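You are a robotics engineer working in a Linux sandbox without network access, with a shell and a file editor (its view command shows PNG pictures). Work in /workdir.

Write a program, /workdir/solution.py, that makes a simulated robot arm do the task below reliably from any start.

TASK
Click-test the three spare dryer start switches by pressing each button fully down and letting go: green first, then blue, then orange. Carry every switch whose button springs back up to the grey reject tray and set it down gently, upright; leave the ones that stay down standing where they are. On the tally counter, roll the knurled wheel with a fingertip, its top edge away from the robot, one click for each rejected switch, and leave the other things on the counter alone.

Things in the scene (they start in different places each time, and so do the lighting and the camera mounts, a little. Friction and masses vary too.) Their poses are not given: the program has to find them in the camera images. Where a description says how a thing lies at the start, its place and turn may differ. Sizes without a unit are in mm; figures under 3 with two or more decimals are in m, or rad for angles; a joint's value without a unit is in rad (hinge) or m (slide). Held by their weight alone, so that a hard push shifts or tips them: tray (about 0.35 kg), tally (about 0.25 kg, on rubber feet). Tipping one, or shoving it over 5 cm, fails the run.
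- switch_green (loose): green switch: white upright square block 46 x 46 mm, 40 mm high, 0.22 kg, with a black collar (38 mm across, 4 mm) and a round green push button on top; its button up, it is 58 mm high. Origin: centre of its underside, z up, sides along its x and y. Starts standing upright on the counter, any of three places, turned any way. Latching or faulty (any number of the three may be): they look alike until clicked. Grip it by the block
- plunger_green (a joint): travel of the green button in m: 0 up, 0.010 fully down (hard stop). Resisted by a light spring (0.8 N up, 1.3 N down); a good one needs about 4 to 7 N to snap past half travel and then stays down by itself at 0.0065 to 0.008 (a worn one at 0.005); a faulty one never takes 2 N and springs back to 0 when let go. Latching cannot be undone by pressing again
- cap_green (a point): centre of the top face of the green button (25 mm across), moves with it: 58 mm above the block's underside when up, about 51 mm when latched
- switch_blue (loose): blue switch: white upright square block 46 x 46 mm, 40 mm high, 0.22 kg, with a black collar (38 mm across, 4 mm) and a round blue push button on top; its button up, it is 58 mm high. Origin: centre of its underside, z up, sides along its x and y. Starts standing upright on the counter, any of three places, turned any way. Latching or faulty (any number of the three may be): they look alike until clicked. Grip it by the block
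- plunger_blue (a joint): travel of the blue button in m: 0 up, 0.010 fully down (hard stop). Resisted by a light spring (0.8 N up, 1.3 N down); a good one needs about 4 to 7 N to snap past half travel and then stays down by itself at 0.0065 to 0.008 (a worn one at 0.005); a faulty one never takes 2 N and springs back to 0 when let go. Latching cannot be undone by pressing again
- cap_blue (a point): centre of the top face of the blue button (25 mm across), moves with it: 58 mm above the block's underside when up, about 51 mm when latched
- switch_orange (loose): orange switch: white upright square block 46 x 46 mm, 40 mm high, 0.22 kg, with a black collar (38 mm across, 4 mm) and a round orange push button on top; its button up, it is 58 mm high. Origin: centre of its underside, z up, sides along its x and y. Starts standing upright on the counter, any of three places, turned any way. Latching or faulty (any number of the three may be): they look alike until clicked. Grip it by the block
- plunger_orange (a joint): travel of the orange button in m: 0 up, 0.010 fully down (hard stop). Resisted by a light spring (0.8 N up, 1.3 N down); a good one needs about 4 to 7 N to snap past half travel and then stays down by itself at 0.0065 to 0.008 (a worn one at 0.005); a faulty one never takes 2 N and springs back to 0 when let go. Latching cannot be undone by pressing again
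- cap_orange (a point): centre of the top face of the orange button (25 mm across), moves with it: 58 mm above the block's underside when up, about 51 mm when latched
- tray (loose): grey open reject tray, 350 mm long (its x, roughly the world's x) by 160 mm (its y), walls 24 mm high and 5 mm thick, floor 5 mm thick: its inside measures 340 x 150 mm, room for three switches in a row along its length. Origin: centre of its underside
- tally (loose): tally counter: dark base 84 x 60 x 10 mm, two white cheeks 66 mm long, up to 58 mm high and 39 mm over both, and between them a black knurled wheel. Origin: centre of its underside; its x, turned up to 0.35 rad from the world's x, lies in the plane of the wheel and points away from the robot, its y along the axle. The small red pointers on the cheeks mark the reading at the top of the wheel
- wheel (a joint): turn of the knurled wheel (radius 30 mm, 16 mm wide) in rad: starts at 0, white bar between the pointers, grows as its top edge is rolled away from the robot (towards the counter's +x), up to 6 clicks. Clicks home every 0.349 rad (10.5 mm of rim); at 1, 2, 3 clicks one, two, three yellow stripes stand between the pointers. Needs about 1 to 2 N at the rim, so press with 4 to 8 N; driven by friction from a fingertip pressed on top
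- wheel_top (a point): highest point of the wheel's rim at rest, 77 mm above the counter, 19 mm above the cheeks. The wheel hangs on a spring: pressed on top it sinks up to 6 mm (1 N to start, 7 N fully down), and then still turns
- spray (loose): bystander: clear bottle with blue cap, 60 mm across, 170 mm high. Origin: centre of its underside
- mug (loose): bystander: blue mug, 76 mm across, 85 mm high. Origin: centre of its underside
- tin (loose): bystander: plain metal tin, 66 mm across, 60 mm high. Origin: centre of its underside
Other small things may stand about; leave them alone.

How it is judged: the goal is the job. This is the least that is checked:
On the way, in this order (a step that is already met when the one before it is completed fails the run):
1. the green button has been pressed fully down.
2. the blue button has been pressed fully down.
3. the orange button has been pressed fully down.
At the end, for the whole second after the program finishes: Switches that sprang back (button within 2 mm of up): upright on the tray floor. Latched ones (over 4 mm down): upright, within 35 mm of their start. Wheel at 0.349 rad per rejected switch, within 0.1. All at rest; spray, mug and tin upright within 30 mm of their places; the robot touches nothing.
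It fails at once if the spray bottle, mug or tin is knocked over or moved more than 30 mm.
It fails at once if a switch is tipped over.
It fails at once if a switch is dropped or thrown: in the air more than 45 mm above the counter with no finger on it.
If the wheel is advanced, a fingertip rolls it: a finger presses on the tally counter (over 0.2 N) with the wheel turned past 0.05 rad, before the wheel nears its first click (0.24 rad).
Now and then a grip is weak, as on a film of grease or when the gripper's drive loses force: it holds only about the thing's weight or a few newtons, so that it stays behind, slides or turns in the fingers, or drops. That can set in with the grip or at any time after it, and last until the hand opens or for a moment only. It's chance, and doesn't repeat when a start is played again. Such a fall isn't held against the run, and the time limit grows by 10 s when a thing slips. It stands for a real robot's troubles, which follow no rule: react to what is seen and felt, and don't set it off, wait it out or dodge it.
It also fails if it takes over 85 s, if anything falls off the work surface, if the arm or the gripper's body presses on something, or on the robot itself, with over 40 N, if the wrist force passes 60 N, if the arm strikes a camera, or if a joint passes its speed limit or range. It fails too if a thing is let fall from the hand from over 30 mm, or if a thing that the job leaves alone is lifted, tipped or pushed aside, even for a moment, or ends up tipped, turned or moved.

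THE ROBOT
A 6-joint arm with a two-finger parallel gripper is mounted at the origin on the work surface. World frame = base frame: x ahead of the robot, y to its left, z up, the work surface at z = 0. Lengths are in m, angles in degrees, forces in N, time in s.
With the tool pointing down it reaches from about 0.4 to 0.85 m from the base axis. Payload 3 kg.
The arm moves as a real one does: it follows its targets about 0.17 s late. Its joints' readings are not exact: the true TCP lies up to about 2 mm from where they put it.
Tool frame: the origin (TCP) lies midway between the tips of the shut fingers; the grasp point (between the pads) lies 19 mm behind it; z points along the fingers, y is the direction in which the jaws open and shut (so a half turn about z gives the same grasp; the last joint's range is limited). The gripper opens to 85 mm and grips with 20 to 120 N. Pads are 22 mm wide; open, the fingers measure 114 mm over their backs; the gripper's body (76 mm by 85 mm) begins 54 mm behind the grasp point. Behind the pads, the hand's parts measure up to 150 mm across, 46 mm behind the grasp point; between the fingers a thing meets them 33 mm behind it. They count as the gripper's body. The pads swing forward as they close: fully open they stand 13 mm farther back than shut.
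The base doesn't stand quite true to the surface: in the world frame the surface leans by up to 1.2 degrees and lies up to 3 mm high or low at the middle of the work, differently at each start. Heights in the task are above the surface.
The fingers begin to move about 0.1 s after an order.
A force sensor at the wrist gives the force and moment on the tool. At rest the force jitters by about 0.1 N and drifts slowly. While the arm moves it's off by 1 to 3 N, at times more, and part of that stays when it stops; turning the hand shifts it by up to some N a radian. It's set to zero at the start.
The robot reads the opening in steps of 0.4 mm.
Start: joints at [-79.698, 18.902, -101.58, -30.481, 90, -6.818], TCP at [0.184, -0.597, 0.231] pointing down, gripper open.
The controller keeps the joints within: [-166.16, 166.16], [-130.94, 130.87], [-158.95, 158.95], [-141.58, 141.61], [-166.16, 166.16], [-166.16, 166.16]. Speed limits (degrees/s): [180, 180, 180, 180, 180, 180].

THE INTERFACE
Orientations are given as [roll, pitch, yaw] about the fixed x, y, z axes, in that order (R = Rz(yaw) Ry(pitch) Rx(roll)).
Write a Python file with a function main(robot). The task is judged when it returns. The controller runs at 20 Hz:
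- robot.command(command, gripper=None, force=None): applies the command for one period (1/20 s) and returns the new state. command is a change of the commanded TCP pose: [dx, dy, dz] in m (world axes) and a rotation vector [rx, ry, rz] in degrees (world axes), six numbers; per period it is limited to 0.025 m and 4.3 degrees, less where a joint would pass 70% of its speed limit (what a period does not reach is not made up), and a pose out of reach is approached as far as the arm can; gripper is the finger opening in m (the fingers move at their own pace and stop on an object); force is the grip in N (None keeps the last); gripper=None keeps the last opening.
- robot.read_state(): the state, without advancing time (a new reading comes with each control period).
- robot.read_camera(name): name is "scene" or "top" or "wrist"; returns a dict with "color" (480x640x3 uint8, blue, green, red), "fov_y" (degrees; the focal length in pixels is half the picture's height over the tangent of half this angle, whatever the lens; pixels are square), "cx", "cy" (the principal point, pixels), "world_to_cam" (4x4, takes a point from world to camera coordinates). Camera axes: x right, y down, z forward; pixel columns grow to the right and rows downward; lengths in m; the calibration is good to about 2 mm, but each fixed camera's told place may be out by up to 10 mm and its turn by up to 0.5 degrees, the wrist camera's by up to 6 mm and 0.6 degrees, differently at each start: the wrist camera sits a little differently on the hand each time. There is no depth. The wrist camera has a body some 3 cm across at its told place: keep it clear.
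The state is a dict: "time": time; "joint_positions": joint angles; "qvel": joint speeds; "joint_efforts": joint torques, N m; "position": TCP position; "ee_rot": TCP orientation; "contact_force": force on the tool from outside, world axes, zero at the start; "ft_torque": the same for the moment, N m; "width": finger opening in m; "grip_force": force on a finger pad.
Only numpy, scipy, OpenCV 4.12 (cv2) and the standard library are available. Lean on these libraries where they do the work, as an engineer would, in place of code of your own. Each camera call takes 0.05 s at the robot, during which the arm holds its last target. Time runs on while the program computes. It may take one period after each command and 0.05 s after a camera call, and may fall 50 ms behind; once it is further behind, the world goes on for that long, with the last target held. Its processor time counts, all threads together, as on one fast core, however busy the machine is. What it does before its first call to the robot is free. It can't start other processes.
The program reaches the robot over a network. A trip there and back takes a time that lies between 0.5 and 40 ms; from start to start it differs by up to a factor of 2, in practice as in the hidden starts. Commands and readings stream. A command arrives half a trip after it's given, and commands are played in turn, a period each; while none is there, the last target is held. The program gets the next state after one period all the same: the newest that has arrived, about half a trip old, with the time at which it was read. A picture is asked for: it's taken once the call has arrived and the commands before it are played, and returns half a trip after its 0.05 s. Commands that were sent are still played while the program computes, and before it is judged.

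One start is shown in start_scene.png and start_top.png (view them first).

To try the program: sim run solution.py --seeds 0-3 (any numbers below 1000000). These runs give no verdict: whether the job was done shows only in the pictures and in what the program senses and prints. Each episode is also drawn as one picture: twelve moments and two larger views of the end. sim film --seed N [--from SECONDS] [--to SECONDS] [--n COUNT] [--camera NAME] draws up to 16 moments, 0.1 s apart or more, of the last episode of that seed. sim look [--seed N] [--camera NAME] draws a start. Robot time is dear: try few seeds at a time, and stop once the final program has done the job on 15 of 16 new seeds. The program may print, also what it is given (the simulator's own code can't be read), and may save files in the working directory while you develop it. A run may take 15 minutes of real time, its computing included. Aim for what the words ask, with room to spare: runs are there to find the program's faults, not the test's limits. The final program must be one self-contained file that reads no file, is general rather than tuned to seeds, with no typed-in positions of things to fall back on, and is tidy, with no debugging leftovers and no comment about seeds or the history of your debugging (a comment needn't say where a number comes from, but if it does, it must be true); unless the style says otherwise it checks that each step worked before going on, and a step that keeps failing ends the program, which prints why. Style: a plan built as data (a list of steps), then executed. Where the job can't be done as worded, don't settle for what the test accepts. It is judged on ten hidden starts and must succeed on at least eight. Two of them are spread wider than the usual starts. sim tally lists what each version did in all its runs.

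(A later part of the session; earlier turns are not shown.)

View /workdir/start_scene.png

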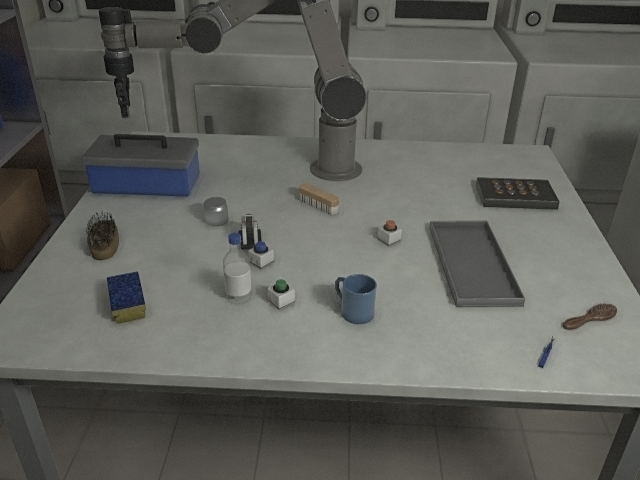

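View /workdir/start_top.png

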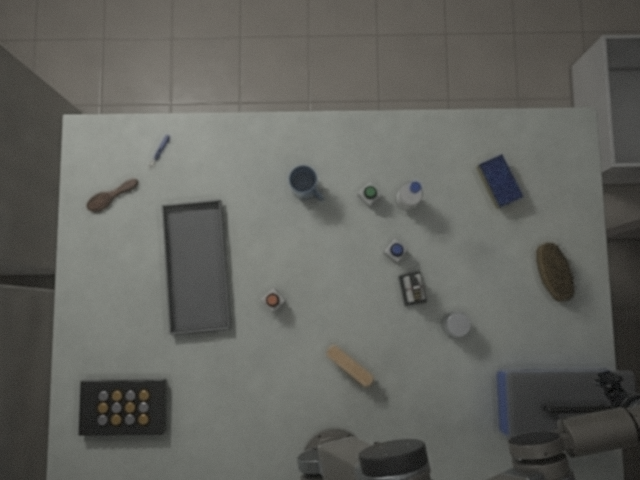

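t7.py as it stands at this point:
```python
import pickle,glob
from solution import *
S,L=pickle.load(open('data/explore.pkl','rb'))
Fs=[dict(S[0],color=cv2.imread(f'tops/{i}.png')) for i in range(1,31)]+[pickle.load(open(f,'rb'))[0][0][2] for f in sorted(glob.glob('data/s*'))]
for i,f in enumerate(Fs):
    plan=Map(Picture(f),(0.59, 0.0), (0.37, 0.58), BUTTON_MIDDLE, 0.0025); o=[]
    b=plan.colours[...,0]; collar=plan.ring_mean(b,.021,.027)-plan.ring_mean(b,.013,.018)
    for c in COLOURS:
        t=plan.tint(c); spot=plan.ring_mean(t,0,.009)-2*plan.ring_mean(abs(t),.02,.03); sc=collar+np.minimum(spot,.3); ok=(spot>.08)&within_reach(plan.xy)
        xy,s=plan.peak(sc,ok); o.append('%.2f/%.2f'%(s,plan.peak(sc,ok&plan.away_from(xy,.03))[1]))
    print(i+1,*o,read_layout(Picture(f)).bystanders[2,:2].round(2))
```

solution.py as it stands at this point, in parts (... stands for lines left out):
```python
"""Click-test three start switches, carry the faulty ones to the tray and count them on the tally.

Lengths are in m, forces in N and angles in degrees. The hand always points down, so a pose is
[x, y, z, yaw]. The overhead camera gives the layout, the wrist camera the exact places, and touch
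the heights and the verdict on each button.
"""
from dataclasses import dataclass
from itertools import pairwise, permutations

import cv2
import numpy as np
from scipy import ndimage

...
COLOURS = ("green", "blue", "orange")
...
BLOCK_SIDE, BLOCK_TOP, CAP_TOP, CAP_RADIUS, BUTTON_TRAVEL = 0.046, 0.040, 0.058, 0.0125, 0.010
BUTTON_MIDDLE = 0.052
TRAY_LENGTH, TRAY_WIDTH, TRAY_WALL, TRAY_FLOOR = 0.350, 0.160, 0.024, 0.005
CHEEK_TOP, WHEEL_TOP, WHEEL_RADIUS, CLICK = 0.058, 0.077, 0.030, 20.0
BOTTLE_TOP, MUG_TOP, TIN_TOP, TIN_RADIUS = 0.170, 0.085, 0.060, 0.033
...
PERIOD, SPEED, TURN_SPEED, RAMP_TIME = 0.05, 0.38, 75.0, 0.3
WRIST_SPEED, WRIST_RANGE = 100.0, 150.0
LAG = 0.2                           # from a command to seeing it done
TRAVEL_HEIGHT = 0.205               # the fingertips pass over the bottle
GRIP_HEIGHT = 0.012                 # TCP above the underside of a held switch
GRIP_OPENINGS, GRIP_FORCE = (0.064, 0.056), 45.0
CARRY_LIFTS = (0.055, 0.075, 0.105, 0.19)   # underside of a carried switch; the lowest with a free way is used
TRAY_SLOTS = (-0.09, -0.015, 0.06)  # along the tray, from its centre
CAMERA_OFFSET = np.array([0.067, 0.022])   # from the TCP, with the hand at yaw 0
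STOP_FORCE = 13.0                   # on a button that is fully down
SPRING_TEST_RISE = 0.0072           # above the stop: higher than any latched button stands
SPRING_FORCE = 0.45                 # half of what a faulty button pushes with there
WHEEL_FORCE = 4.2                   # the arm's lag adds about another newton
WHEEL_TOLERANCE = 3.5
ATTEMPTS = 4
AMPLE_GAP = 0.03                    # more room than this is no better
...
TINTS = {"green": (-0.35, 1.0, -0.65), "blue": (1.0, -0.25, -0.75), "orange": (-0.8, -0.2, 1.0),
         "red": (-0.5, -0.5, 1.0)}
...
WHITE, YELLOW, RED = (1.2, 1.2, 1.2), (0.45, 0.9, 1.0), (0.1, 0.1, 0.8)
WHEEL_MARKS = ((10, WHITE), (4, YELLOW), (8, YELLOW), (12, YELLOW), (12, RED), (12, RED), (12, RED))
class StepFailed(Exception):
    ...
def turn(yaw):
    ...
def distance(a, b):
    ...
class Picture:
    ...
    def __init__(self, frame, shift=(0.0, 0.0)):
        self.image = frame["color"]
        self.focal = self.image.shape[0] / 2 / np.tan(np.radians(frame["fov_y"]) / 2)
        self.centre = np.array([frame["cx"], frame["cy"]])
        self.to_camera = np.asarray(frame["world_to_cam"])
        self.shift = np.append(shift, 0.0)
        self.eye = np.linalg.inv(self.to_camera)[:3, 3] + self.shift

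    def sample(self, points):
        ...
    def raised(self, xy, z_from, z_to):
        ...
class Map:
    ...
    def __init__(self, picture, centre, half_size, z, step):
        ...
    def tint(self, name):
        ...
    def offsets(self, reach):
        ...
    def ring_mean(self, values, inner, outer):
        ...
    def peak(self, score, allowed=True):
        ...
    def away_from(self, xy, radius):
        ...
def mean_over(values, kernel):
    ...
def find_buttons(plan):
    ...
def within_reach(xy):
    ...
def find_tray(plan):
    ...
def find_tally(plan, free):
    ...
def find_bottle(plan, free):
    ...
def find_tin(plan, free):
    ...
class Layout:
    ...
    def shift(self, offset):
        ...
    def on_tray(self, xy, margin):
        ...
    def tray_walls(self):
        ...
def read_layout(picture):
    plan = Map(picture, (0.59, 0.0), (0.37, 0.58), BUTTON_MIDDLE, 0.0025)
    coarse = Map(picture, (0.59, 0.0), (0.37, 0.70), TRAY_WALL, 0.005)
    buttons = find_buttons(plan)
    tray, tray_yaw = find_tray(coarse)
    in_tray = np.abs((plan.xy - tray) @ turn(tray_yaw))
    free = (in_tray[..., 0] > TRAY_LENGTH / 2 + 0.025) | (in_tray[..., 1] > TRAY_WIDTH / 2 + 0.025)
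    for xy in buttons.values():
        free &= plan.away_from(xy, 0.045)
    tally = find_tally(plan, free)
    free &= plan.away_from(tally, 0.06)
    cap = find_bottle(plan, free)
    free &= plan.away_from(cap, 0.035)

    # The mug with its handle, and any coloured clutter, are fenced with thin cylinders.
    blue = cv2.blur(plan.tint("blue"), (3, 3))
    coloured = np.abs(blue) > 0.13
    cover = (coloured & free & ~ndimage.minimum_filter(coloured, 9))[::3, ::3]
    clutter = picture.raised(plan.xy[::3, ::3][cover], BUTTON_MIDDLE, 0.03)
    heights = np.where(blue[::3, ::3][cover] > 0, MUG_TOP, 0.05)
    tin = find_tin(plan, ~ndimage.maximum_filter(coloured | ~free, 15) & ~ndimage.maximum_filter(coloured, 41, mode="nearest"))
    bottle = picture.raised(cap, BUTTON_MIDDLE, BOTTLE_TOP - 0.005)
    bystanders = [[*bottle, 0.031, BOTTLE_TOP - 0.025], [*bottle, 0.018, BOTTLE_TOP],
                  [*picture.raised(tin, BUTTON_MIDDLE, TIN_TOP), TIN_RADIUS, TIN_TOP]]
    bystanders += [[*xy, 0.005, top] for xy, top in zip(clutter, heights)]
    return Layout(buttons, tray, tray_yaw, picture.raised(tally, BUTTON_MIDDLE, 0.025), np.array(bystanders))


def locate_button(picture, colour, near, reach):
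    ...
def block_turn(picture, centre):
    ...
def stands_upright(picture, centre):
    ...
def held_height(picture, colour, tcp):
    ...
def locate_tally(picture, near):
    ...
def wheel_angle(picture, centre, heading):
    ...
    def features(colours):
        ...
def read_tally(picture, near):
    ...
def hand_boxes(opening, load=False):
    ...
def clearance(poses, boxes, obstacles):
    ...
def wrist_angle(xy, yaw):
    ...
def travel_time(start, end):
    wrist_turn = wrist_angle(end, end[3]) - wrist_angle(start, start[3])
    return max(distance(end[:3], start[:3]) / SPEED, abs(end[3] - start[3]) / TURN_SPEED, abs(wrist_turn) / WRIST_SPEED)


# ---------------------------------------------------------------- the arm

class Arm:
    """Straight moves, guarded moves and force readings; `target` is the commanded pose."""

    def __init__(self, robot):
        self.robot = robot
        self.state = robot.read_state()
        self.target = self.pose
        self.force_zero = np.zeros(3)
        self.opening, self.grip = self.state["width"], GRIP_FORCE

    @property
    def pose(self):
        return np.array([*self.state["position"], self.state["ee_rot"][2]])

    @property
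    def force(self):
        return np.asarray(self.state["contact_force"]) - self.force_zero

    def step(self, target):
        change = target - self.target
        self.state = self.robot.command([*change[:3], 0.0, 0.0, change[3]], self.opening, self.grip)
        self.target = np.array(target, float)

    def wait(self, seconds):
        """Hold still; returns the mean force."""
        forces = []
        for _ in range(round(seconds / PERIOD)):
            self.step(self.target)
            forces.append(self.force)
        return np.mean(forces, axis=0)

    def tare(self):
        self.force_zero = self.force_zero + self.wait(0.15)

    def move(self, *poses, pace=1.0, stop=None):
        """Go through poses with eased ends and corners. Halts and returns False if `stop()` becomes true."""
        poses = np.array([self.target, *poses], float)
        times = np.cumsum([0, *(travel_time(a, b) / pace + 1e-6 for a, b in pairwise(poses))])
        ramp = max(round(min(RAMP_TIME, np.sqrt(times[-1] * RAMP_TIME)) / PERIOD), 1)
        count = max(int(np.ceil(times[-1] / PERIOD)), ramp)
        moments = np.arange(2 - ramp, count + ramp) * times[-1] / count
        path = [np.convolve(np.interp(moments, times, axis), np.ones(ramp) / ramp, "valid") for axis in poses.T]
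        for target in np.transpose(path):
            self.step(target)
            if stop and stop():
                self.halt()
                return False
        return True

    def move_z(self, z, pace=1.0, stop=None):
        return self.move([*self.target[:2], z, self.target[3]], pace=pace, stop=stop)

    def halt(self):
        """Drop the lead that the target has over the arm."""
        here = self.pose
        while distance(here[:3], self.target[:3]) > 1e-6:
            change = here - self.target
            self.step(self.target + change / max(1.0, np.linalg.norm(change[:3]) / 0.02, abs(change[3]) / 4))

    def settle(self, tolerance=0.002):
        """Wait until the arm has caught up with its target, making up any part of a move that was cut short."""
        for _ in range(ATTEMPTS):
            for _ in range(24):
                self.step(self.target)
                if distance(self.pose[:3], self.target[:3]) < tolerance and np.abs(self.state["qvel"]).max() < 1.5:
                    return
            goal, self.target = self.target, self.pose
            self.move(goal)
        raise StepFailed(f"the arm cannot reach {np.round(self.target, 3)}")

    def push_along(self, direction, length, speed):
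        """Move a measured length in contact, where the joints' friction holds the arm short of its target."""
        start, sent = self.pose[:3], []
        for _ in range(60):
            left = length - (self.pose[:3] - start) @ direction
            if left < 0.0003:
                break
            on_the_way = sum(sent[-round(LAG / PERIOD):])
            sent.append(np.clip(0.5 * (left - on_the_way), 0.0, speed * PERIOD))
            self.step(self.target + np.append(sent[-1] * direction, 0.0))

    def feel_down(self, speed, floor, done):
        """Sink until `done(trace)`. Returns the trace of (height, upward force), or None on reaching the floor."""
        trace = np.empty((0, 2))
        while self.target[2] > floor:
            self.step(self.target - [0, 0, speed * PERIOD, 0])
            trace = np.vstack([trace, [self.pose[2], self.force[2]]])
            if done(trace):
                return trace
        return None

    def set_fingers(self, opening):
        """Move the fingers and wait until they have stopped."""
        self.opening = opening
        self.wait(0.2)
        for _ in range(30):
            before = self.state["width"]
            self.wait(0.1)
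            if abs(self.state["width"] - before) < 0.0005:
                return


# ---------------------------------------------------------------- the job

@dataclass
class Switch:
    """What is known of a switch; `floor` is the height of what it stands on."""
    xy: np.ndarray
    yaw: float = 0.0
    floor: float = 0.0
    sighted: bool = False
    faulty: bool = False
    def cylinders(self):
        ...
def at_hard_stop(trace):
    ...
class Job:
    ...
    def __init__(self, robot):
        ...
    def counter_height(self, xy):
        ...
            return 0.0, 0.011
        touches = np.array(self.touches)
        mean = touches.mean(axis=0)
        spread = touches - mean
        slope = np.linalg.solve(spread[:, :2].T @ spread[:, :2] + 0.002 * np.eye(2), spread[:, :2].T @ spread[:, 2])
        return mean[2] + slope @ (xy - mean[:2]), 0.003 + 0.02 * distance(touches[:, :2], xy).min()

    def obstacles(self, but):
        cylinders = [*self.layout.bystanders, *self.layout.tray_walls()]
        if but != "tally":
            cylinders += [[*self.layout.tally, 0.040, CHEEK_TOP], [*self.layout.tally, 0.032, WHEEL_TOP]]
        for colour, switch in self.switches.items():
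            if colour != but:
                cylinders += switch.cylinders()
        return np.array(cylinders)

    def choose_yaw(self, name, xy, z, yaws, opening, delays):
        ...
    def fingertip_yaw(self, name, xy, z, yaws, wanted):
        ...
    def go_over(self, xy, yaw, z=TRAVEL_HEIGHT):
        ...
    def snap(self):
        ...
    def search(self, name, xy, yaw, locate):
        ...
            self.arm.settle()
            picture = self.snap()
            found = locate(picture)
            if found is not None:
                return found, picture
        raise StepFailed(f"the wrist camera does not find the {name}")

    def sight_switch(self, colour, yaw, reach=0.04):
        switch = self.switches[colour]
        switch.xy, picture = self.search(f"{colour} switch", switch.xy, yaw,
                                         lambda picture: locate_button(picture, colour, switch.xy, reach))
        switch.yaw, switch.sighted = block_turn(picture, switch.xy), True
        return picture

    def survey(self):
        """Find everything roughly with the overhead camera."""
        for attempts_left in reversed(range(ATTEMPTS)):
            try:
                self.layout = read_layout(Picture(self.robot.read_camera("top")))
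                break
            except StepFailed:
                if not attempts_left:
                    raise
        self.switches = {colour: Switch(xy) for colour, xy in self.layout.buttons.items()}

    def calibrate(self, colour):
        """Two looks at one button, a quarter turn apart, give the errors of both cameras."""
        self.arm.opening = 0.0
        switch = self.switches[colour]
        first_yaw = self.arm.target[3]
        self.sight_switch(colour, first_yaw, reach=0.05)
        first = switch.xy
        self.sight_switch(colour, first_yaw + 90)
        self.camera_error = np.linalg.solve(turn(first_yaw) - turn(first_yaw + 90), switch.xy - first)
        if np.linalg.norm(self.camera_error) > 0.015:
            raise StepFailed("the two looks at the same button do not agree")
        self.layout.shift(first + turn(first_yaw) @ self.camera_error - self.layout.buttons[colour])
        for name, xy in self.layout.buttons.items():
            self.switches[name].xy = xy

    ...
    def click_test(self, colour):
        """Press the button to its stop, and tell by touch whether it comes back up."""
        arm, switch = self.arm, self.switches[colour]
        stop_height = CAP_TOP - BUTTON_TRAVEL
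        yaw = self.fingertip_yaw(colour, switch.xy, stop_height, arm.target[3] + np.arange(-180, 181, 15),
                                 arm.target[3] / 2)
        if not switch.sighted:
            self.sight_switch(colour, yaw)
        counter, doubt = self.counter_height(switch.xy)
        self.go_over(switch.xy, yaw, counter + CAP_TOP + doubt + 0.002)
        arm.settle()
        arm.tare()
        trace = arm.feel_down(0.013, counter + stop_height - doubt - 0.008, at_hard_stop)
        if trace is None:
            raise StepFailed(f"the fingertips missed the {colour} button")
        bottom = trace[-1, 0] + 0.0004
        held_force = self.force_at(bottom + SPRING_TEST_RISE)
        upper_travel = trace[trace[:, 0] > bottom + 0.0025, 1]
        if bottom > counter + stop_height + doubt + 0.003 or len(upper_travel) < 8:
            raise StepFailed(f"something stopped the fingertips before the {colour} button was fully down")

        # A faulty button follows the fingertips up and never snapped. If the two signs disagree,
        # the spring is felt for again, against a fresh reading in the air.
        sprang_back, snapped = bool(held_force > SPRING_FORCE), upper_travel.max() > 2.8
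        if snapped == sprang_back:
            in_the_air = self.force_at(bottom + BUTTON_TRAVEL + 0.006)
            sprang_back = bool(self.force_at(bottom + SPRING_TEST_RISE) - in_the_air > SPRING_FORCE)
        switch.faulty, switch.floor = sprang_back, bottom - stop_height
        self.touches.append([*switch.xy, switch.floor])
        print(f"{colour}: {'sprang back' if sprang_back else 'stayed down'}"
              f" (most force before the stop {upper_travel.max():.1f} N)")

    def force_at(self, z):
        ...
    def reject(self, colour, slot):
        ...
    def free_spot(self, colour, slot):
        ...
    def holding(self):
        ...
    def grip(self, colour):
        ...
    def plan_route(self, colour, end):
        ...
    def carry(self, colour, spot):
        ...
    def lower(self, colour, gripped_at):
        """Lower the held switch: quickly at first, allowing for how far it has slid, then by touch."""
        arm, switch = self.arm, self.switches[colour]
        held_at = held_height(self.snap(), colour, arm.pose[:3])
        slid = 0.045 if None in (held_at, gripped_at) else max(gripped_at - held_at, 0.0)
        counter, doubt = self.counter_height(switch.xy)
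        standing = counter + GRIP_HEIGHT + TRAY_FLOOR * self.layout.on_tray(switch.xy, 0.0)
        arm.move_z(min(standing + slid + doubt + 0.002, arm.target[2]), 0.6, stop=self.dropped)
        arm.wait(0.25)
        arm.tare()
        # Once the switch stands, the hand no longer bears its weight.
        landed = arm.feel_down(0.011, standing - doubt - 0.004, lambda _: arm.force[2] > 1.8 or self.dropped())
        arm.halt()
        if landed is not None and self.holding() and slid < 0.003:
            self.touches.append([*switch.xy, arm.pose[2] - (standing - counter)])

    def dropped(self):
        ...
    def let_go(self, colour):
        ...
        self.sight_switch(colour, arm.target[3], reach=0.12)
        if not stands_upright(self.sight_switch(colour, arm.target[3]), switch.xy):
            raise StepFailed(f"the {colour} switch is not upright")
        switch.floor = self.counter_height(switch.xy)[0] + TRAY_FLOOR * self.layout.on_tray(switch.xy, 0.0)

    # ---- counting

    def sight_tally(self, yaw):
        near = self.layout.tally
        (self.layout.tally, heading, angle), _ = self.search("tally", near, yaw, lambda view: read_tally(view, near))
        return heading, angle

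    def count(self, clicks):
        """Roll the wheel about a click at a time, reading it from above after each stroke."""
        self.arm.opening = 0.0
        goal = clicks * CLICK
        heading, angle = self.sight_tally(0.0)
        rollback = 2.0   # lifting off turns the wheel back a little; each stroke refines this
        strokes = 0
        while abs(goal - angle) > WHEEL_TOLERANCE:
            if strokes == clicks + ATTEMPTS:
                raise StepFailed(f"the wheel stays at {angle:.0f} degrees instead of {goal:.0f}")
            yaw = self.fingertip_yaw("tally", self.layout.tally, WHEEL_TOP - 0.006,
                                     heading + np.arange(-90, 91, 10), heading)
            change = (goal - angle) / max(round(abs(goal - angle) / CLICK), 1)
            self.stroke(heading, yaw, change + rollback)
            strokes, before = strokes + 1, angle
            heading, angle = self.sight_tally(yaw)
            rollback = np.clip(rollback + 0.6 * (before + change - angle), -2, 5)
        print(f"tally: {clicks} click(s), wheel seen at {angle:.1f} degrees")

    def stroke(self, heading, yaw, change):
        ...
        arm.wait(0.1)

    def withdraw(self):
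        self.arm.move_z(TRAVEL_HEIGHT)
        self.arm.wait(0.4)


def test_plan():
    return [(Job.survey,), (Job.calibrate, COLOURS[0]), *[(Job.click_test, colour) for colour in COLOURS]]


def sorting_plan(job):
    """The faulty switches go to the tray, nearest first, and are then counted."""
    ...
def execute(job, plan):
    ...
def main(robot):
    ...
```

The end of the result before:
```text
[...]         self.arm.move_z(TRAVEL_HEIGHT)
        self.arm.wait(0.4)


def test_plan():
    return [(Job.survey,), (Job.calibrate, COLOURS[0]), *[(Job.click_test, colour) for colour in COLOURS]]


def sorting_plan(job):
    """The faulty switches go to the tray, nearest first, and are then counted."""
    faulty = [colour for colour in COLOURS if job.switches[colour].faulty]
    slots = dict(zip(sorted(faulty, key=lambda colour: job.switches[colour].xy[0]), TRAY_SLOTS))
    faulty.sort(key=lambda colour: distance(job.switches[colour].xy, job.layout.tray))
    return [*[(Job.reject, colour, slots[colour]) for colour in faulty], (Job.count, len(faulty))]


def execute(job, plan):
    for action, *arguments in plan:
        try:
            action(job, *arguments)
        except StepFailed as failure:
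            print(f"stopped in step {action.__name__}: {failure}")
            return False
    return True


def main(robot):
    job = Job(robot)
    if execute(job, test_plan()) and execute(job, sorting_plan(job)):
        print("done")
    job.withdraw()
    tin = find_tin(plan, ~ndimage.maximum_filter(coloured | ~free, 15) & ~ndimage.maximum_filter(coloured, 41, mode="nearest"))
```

```bash
cd /workdir; python3 - <<'E'
exec(open('ed.py').read())
rep('''    tin = find_tin(plan, ~ndimage.maximum_filter(coloured | ~free, 15) & ~ndimage.maximum_filter(coloured, 41, mode="nearest"))
''','''    tin = find_tin(plan, ndimage.minimum_filter(free, 15) & ~ndimage.maximum_filter(coloured, 41))
''')
between("        for attempts_left in reversed","        self.switches = {colour: Switch",'''        self.layout = read_layout(Picture(self.robot.read_camera("top")))
''')
rep('''        self.arm.opening = 0.0
        switch = self.switches[colour]
        first_yaw''','''        self.arm.opening, self.camera_error = 0.0, np.zeros(2)
        switch = self.switches[colour]
        first_yaw''')
rep('''            self.sight_switch(colour, yaw)
        counter''','''            self.sight_switch(colour, yaw)
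        switch.sighted = False
        counter''')
rep('''"""What is known of a switch; `floor` is the height of what it stands on."""''','''"""What is known of a switch: `floor` is the height it stands on, `sighted` that it was just seen closely."""''')
rep('''        arm.move_z(min(standing + slid + doubt + 0.002, arm.target[2]), 0.6, stop=self.dropped)
''','''        nearly = min(standing + slid + doubt + 0.002, arm.target[2])
        if not arm.move_z(nearly, 0.6, stop=lambda: self.dropped() or arm.force[2] > 6):
            return
''')
rep("        self.shift = np.append(shift, 0.0)\n","");rep("[:3, 3] + self.shift","[:3, 3] + np.append(shift, 0.0)")
rep('''    def sight_tally(self, yaw):
''','''    def sight_tally(self, yaw):
        """Refresh the tally's place; returns its heading and the wheel's angle."""
''')
rep('''    def sight_switch(self, colour, yaw, reach=0.04):
''','''    def sight_switch(self, colour, yaw, reach=0.04):
        """Refresh a switch's place and turn; returns the picture."""
''')
rep('''    def obstacles(self, but):
''','''    def obstacles(self, but):
        """Everything on the counter except the named thing, as cylinders."""
''')
i=s.index("def test_plan")
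s=s[:i]+'''# ---------------------------------------------------------------- the plan

@dataclass
class Step:
    action: Callable
    arguments: tuple = ()
    tries: int = 2


def testing_plan():
    return [Step(Job.survey, tries=ATTEMPTS),
            Step(Job.calibrate, (COLOURS[0],)),
            *[Step(Job.click_test, (colour,)) for colour in COLOURS]]


def sorting_plan(job):
    """The faulty switches go to the tray, nearest first, and are then counted."""
    faulty = [colour for colour in COLOURS if job.switches[colour].faulty]
    slots = dict(zip(sorted(faulty, key=lambda colour: job.switches[colour].xy[0]), TRAY_SLOTS))
    faulty.sort(key=lambda colour: distance(job.switches[colour].xy, job.layout.tray))
    return [*[Step(Job.reject, (colour, slots[colour]), tries=1) for colour in faulty],
            Step(Job.count, (len(faulty),))]


def execute(job, plan):
    """Run the steps in turn; returns False as soon as one has used up its tries."""
    for step in plan:
        for _ in range(step.tries):
            try:
                step.action(job, *step.arguments)
                break
            except StepFailed as failure:
                print(f"{step.action.__name__} failed: {failure}")
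        else:
            return False
    return True


def main(robot):
    job = Job(robot)
    finished = execute(job, testing_plan()) and execute(job, sorting_plan(job))
    job.withdraw()
    print("done" if finished else "stopped: the job is not finished")
'''
rep("from dataclasses import","from collections.abc import Callable\nfrom dataclasses import")
save()
E
awk 'length>120' solution.py; python3 t7.py | wc -l; sim run solution.py --seeds 200-207 | tee f1.txt
cat > ends.py <<'E'
import re,sys,cv2,numpy as np
rows=[]
for seed,fn in re.findall(r'seed (\d+) drawn, picture: (\S+)',open(sys.argv[1]).read()):
    im=cv2.imread(fn); z=lambda a,w:cv2.resize(a,(w,250),interpolation=cv2.INTER_CUBIC)
    r=np.hstack([z(im[55:190,40:270],426),z(im[505:640,940:1170],426),z(im[775:1045,720:1100],352),z(im[755:860,255:350],226)])
    cv2.putText(r,seed,(5,25),0,.8,(0,255,255),2); rows.append(r)
cv2.imwrite('m.png',np.vstack(rows))
E
python3 ends.py f1.txt
```

View /workdir/m.png

```text
39
seed 200: ran (66.5 s, 0.13 s of it while the program computed)
  peaks (forces smoothed over 0.04 s; joint_speed as a share of its limit): {'wrist_N': 25.2, 'joint_speed': 0.53}
  printed:
    green: sprang back (most force before the stop 1.5 N)
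    blue: sprang back (most force before the stop 1.4 N)
    orange: sprang back (most force before the stop 1.3 N)
    tally: 3 click(s), wheel seen at 60.0 degrees
    done
seed 201: ran (40.38 s, 0.14 s of it while the program computed)
  peaks (forces smoothed over 0.04 s; joint_speed as a share of its limit): {'wrist_N': 25.92, 'joint_speed': 0.56}
  printed:
    green: stayed down (most force before the stop 4.1 N)
    blue: stayed down (most force before the stop 7.2 N)
    orange: sprang back (most force before the stop 1.3 N)
    tally: 1 click(s), wheel seen at 19.0 degrees
    done
seed 202: ran (49.92 s, 0.15 s of it while the program computed)
  peaks (forces smoothed over 0.04 s; joint_speed as a share of its limit): {'wrist_N': 25.83, 'joint_speed': 0.51}
  printed:
    green: stayed down (most force before the stop 6.5 N)
    blue: sprang back (most force before the stop 1.2 N)
    orange: sprang back (most force before the stop 1.3 N)
    tally: 2 click(s), wheel seen at 39.8 degrees
    done
seed 203: ran (40.88 s, 0.14 s of it while the program computed)
  peaks (forces smoothed over 0.04 s; joint_speed as a share of its limit): {'wrist_N': 22.69, 'joint_speed': 0.44}
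  printed:
    green: sprang back (most force before the stop 1.3 N)
    blue: stayed down (most force before the stop 6.6 N)
    orange: stayed down (most force before the stop 7.9 N)
    tally: 1 click(s), wheel seen at 19.8 degrees
    done
seed 204: ran (66.08 s, 0.12 s of it while the program computed)
  peaks (forces smoothed over 0.04 s; joint_speed as a share of its limit): {'wrist_N': 24.86, 'joint_speed': 0.52}
  printed:
    green: sprang back (most force before the stop 1.4 N)
    blue: sprang back (most force before the stop 1.3 N)
    orange: sprang back (most force before the stop 1.0 N)
    tally: 3 click(s), wheel seen at 60.5 degrees
    done
seed 205: ran (66.8 s, 0.14 s of it while the program computed)
  peaks (forces smoothed over 0.04 s; joint_speed as a share of its limit): {'wrist_N': 26.43, 'joint_speed': 0.52}
  printed:
    green: sprang back (most force before the stop 1.4 N)
    blue: sprang back (most force before the stop 1.3 N)
    orange: sprang back (most force before the stop 1.6 N)
    tally: 3 click(s), wheel seen at 59.5 degrees
    done
seed 206: ran (23.92 s, 0.14 s of it while the program computed)
  peaks (forces smoothed over 0.04 s; joint_speed as a share of its limit): {'wrist_N': 27.21, 'joint_speed': 0.55}
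  printed:
    green: stayed down (most force before the stop 7.7 N)
    blue: stayed down (most force before the stop 4.8 N)
    orange: stayed down (most force before the stop 8.6 N)
    tally: 0 click(s), wheel seen at -0.0 degrees
    done
seed 207: ran (64.64 s, 0.13 s of it while the program computed)
  peaks (forces smoothed over 0.04 s; joint_speed as a share of its limit): {'wrist_N': 24.36, 'joint_speed': 0.49}
  printed:
    green: sprang back (most force before the stop 1.5 N)
    blue: sprang back (most force before the stop 1.1 N)
    orange: sprang back (most force before the stop 1.6 N)
    tally: 3 click(s), wheel seen at 59.2 degrees
    done
seed 200 drawn, picture: /workdir/pics/film_29_200.png
seed 201 drawn, picture: /workdir/pics/film_29_201.png
seed 202 drawn, picture: /workdir/pics/film_29_202.png
seed 203 drawn, picture: /workdir/pics/film_29_203.png
seed 204 drawn, picture: /workdir/pics/film_29_204.png
seed 205 drawn, picture: /workdir/pics/film_29_205.png
seed 206 drawn, picture: /workdir/pics/film_29_206.png
seed 207 drawn, picture: /workdir/pics/film_29_207.png
8 run
```

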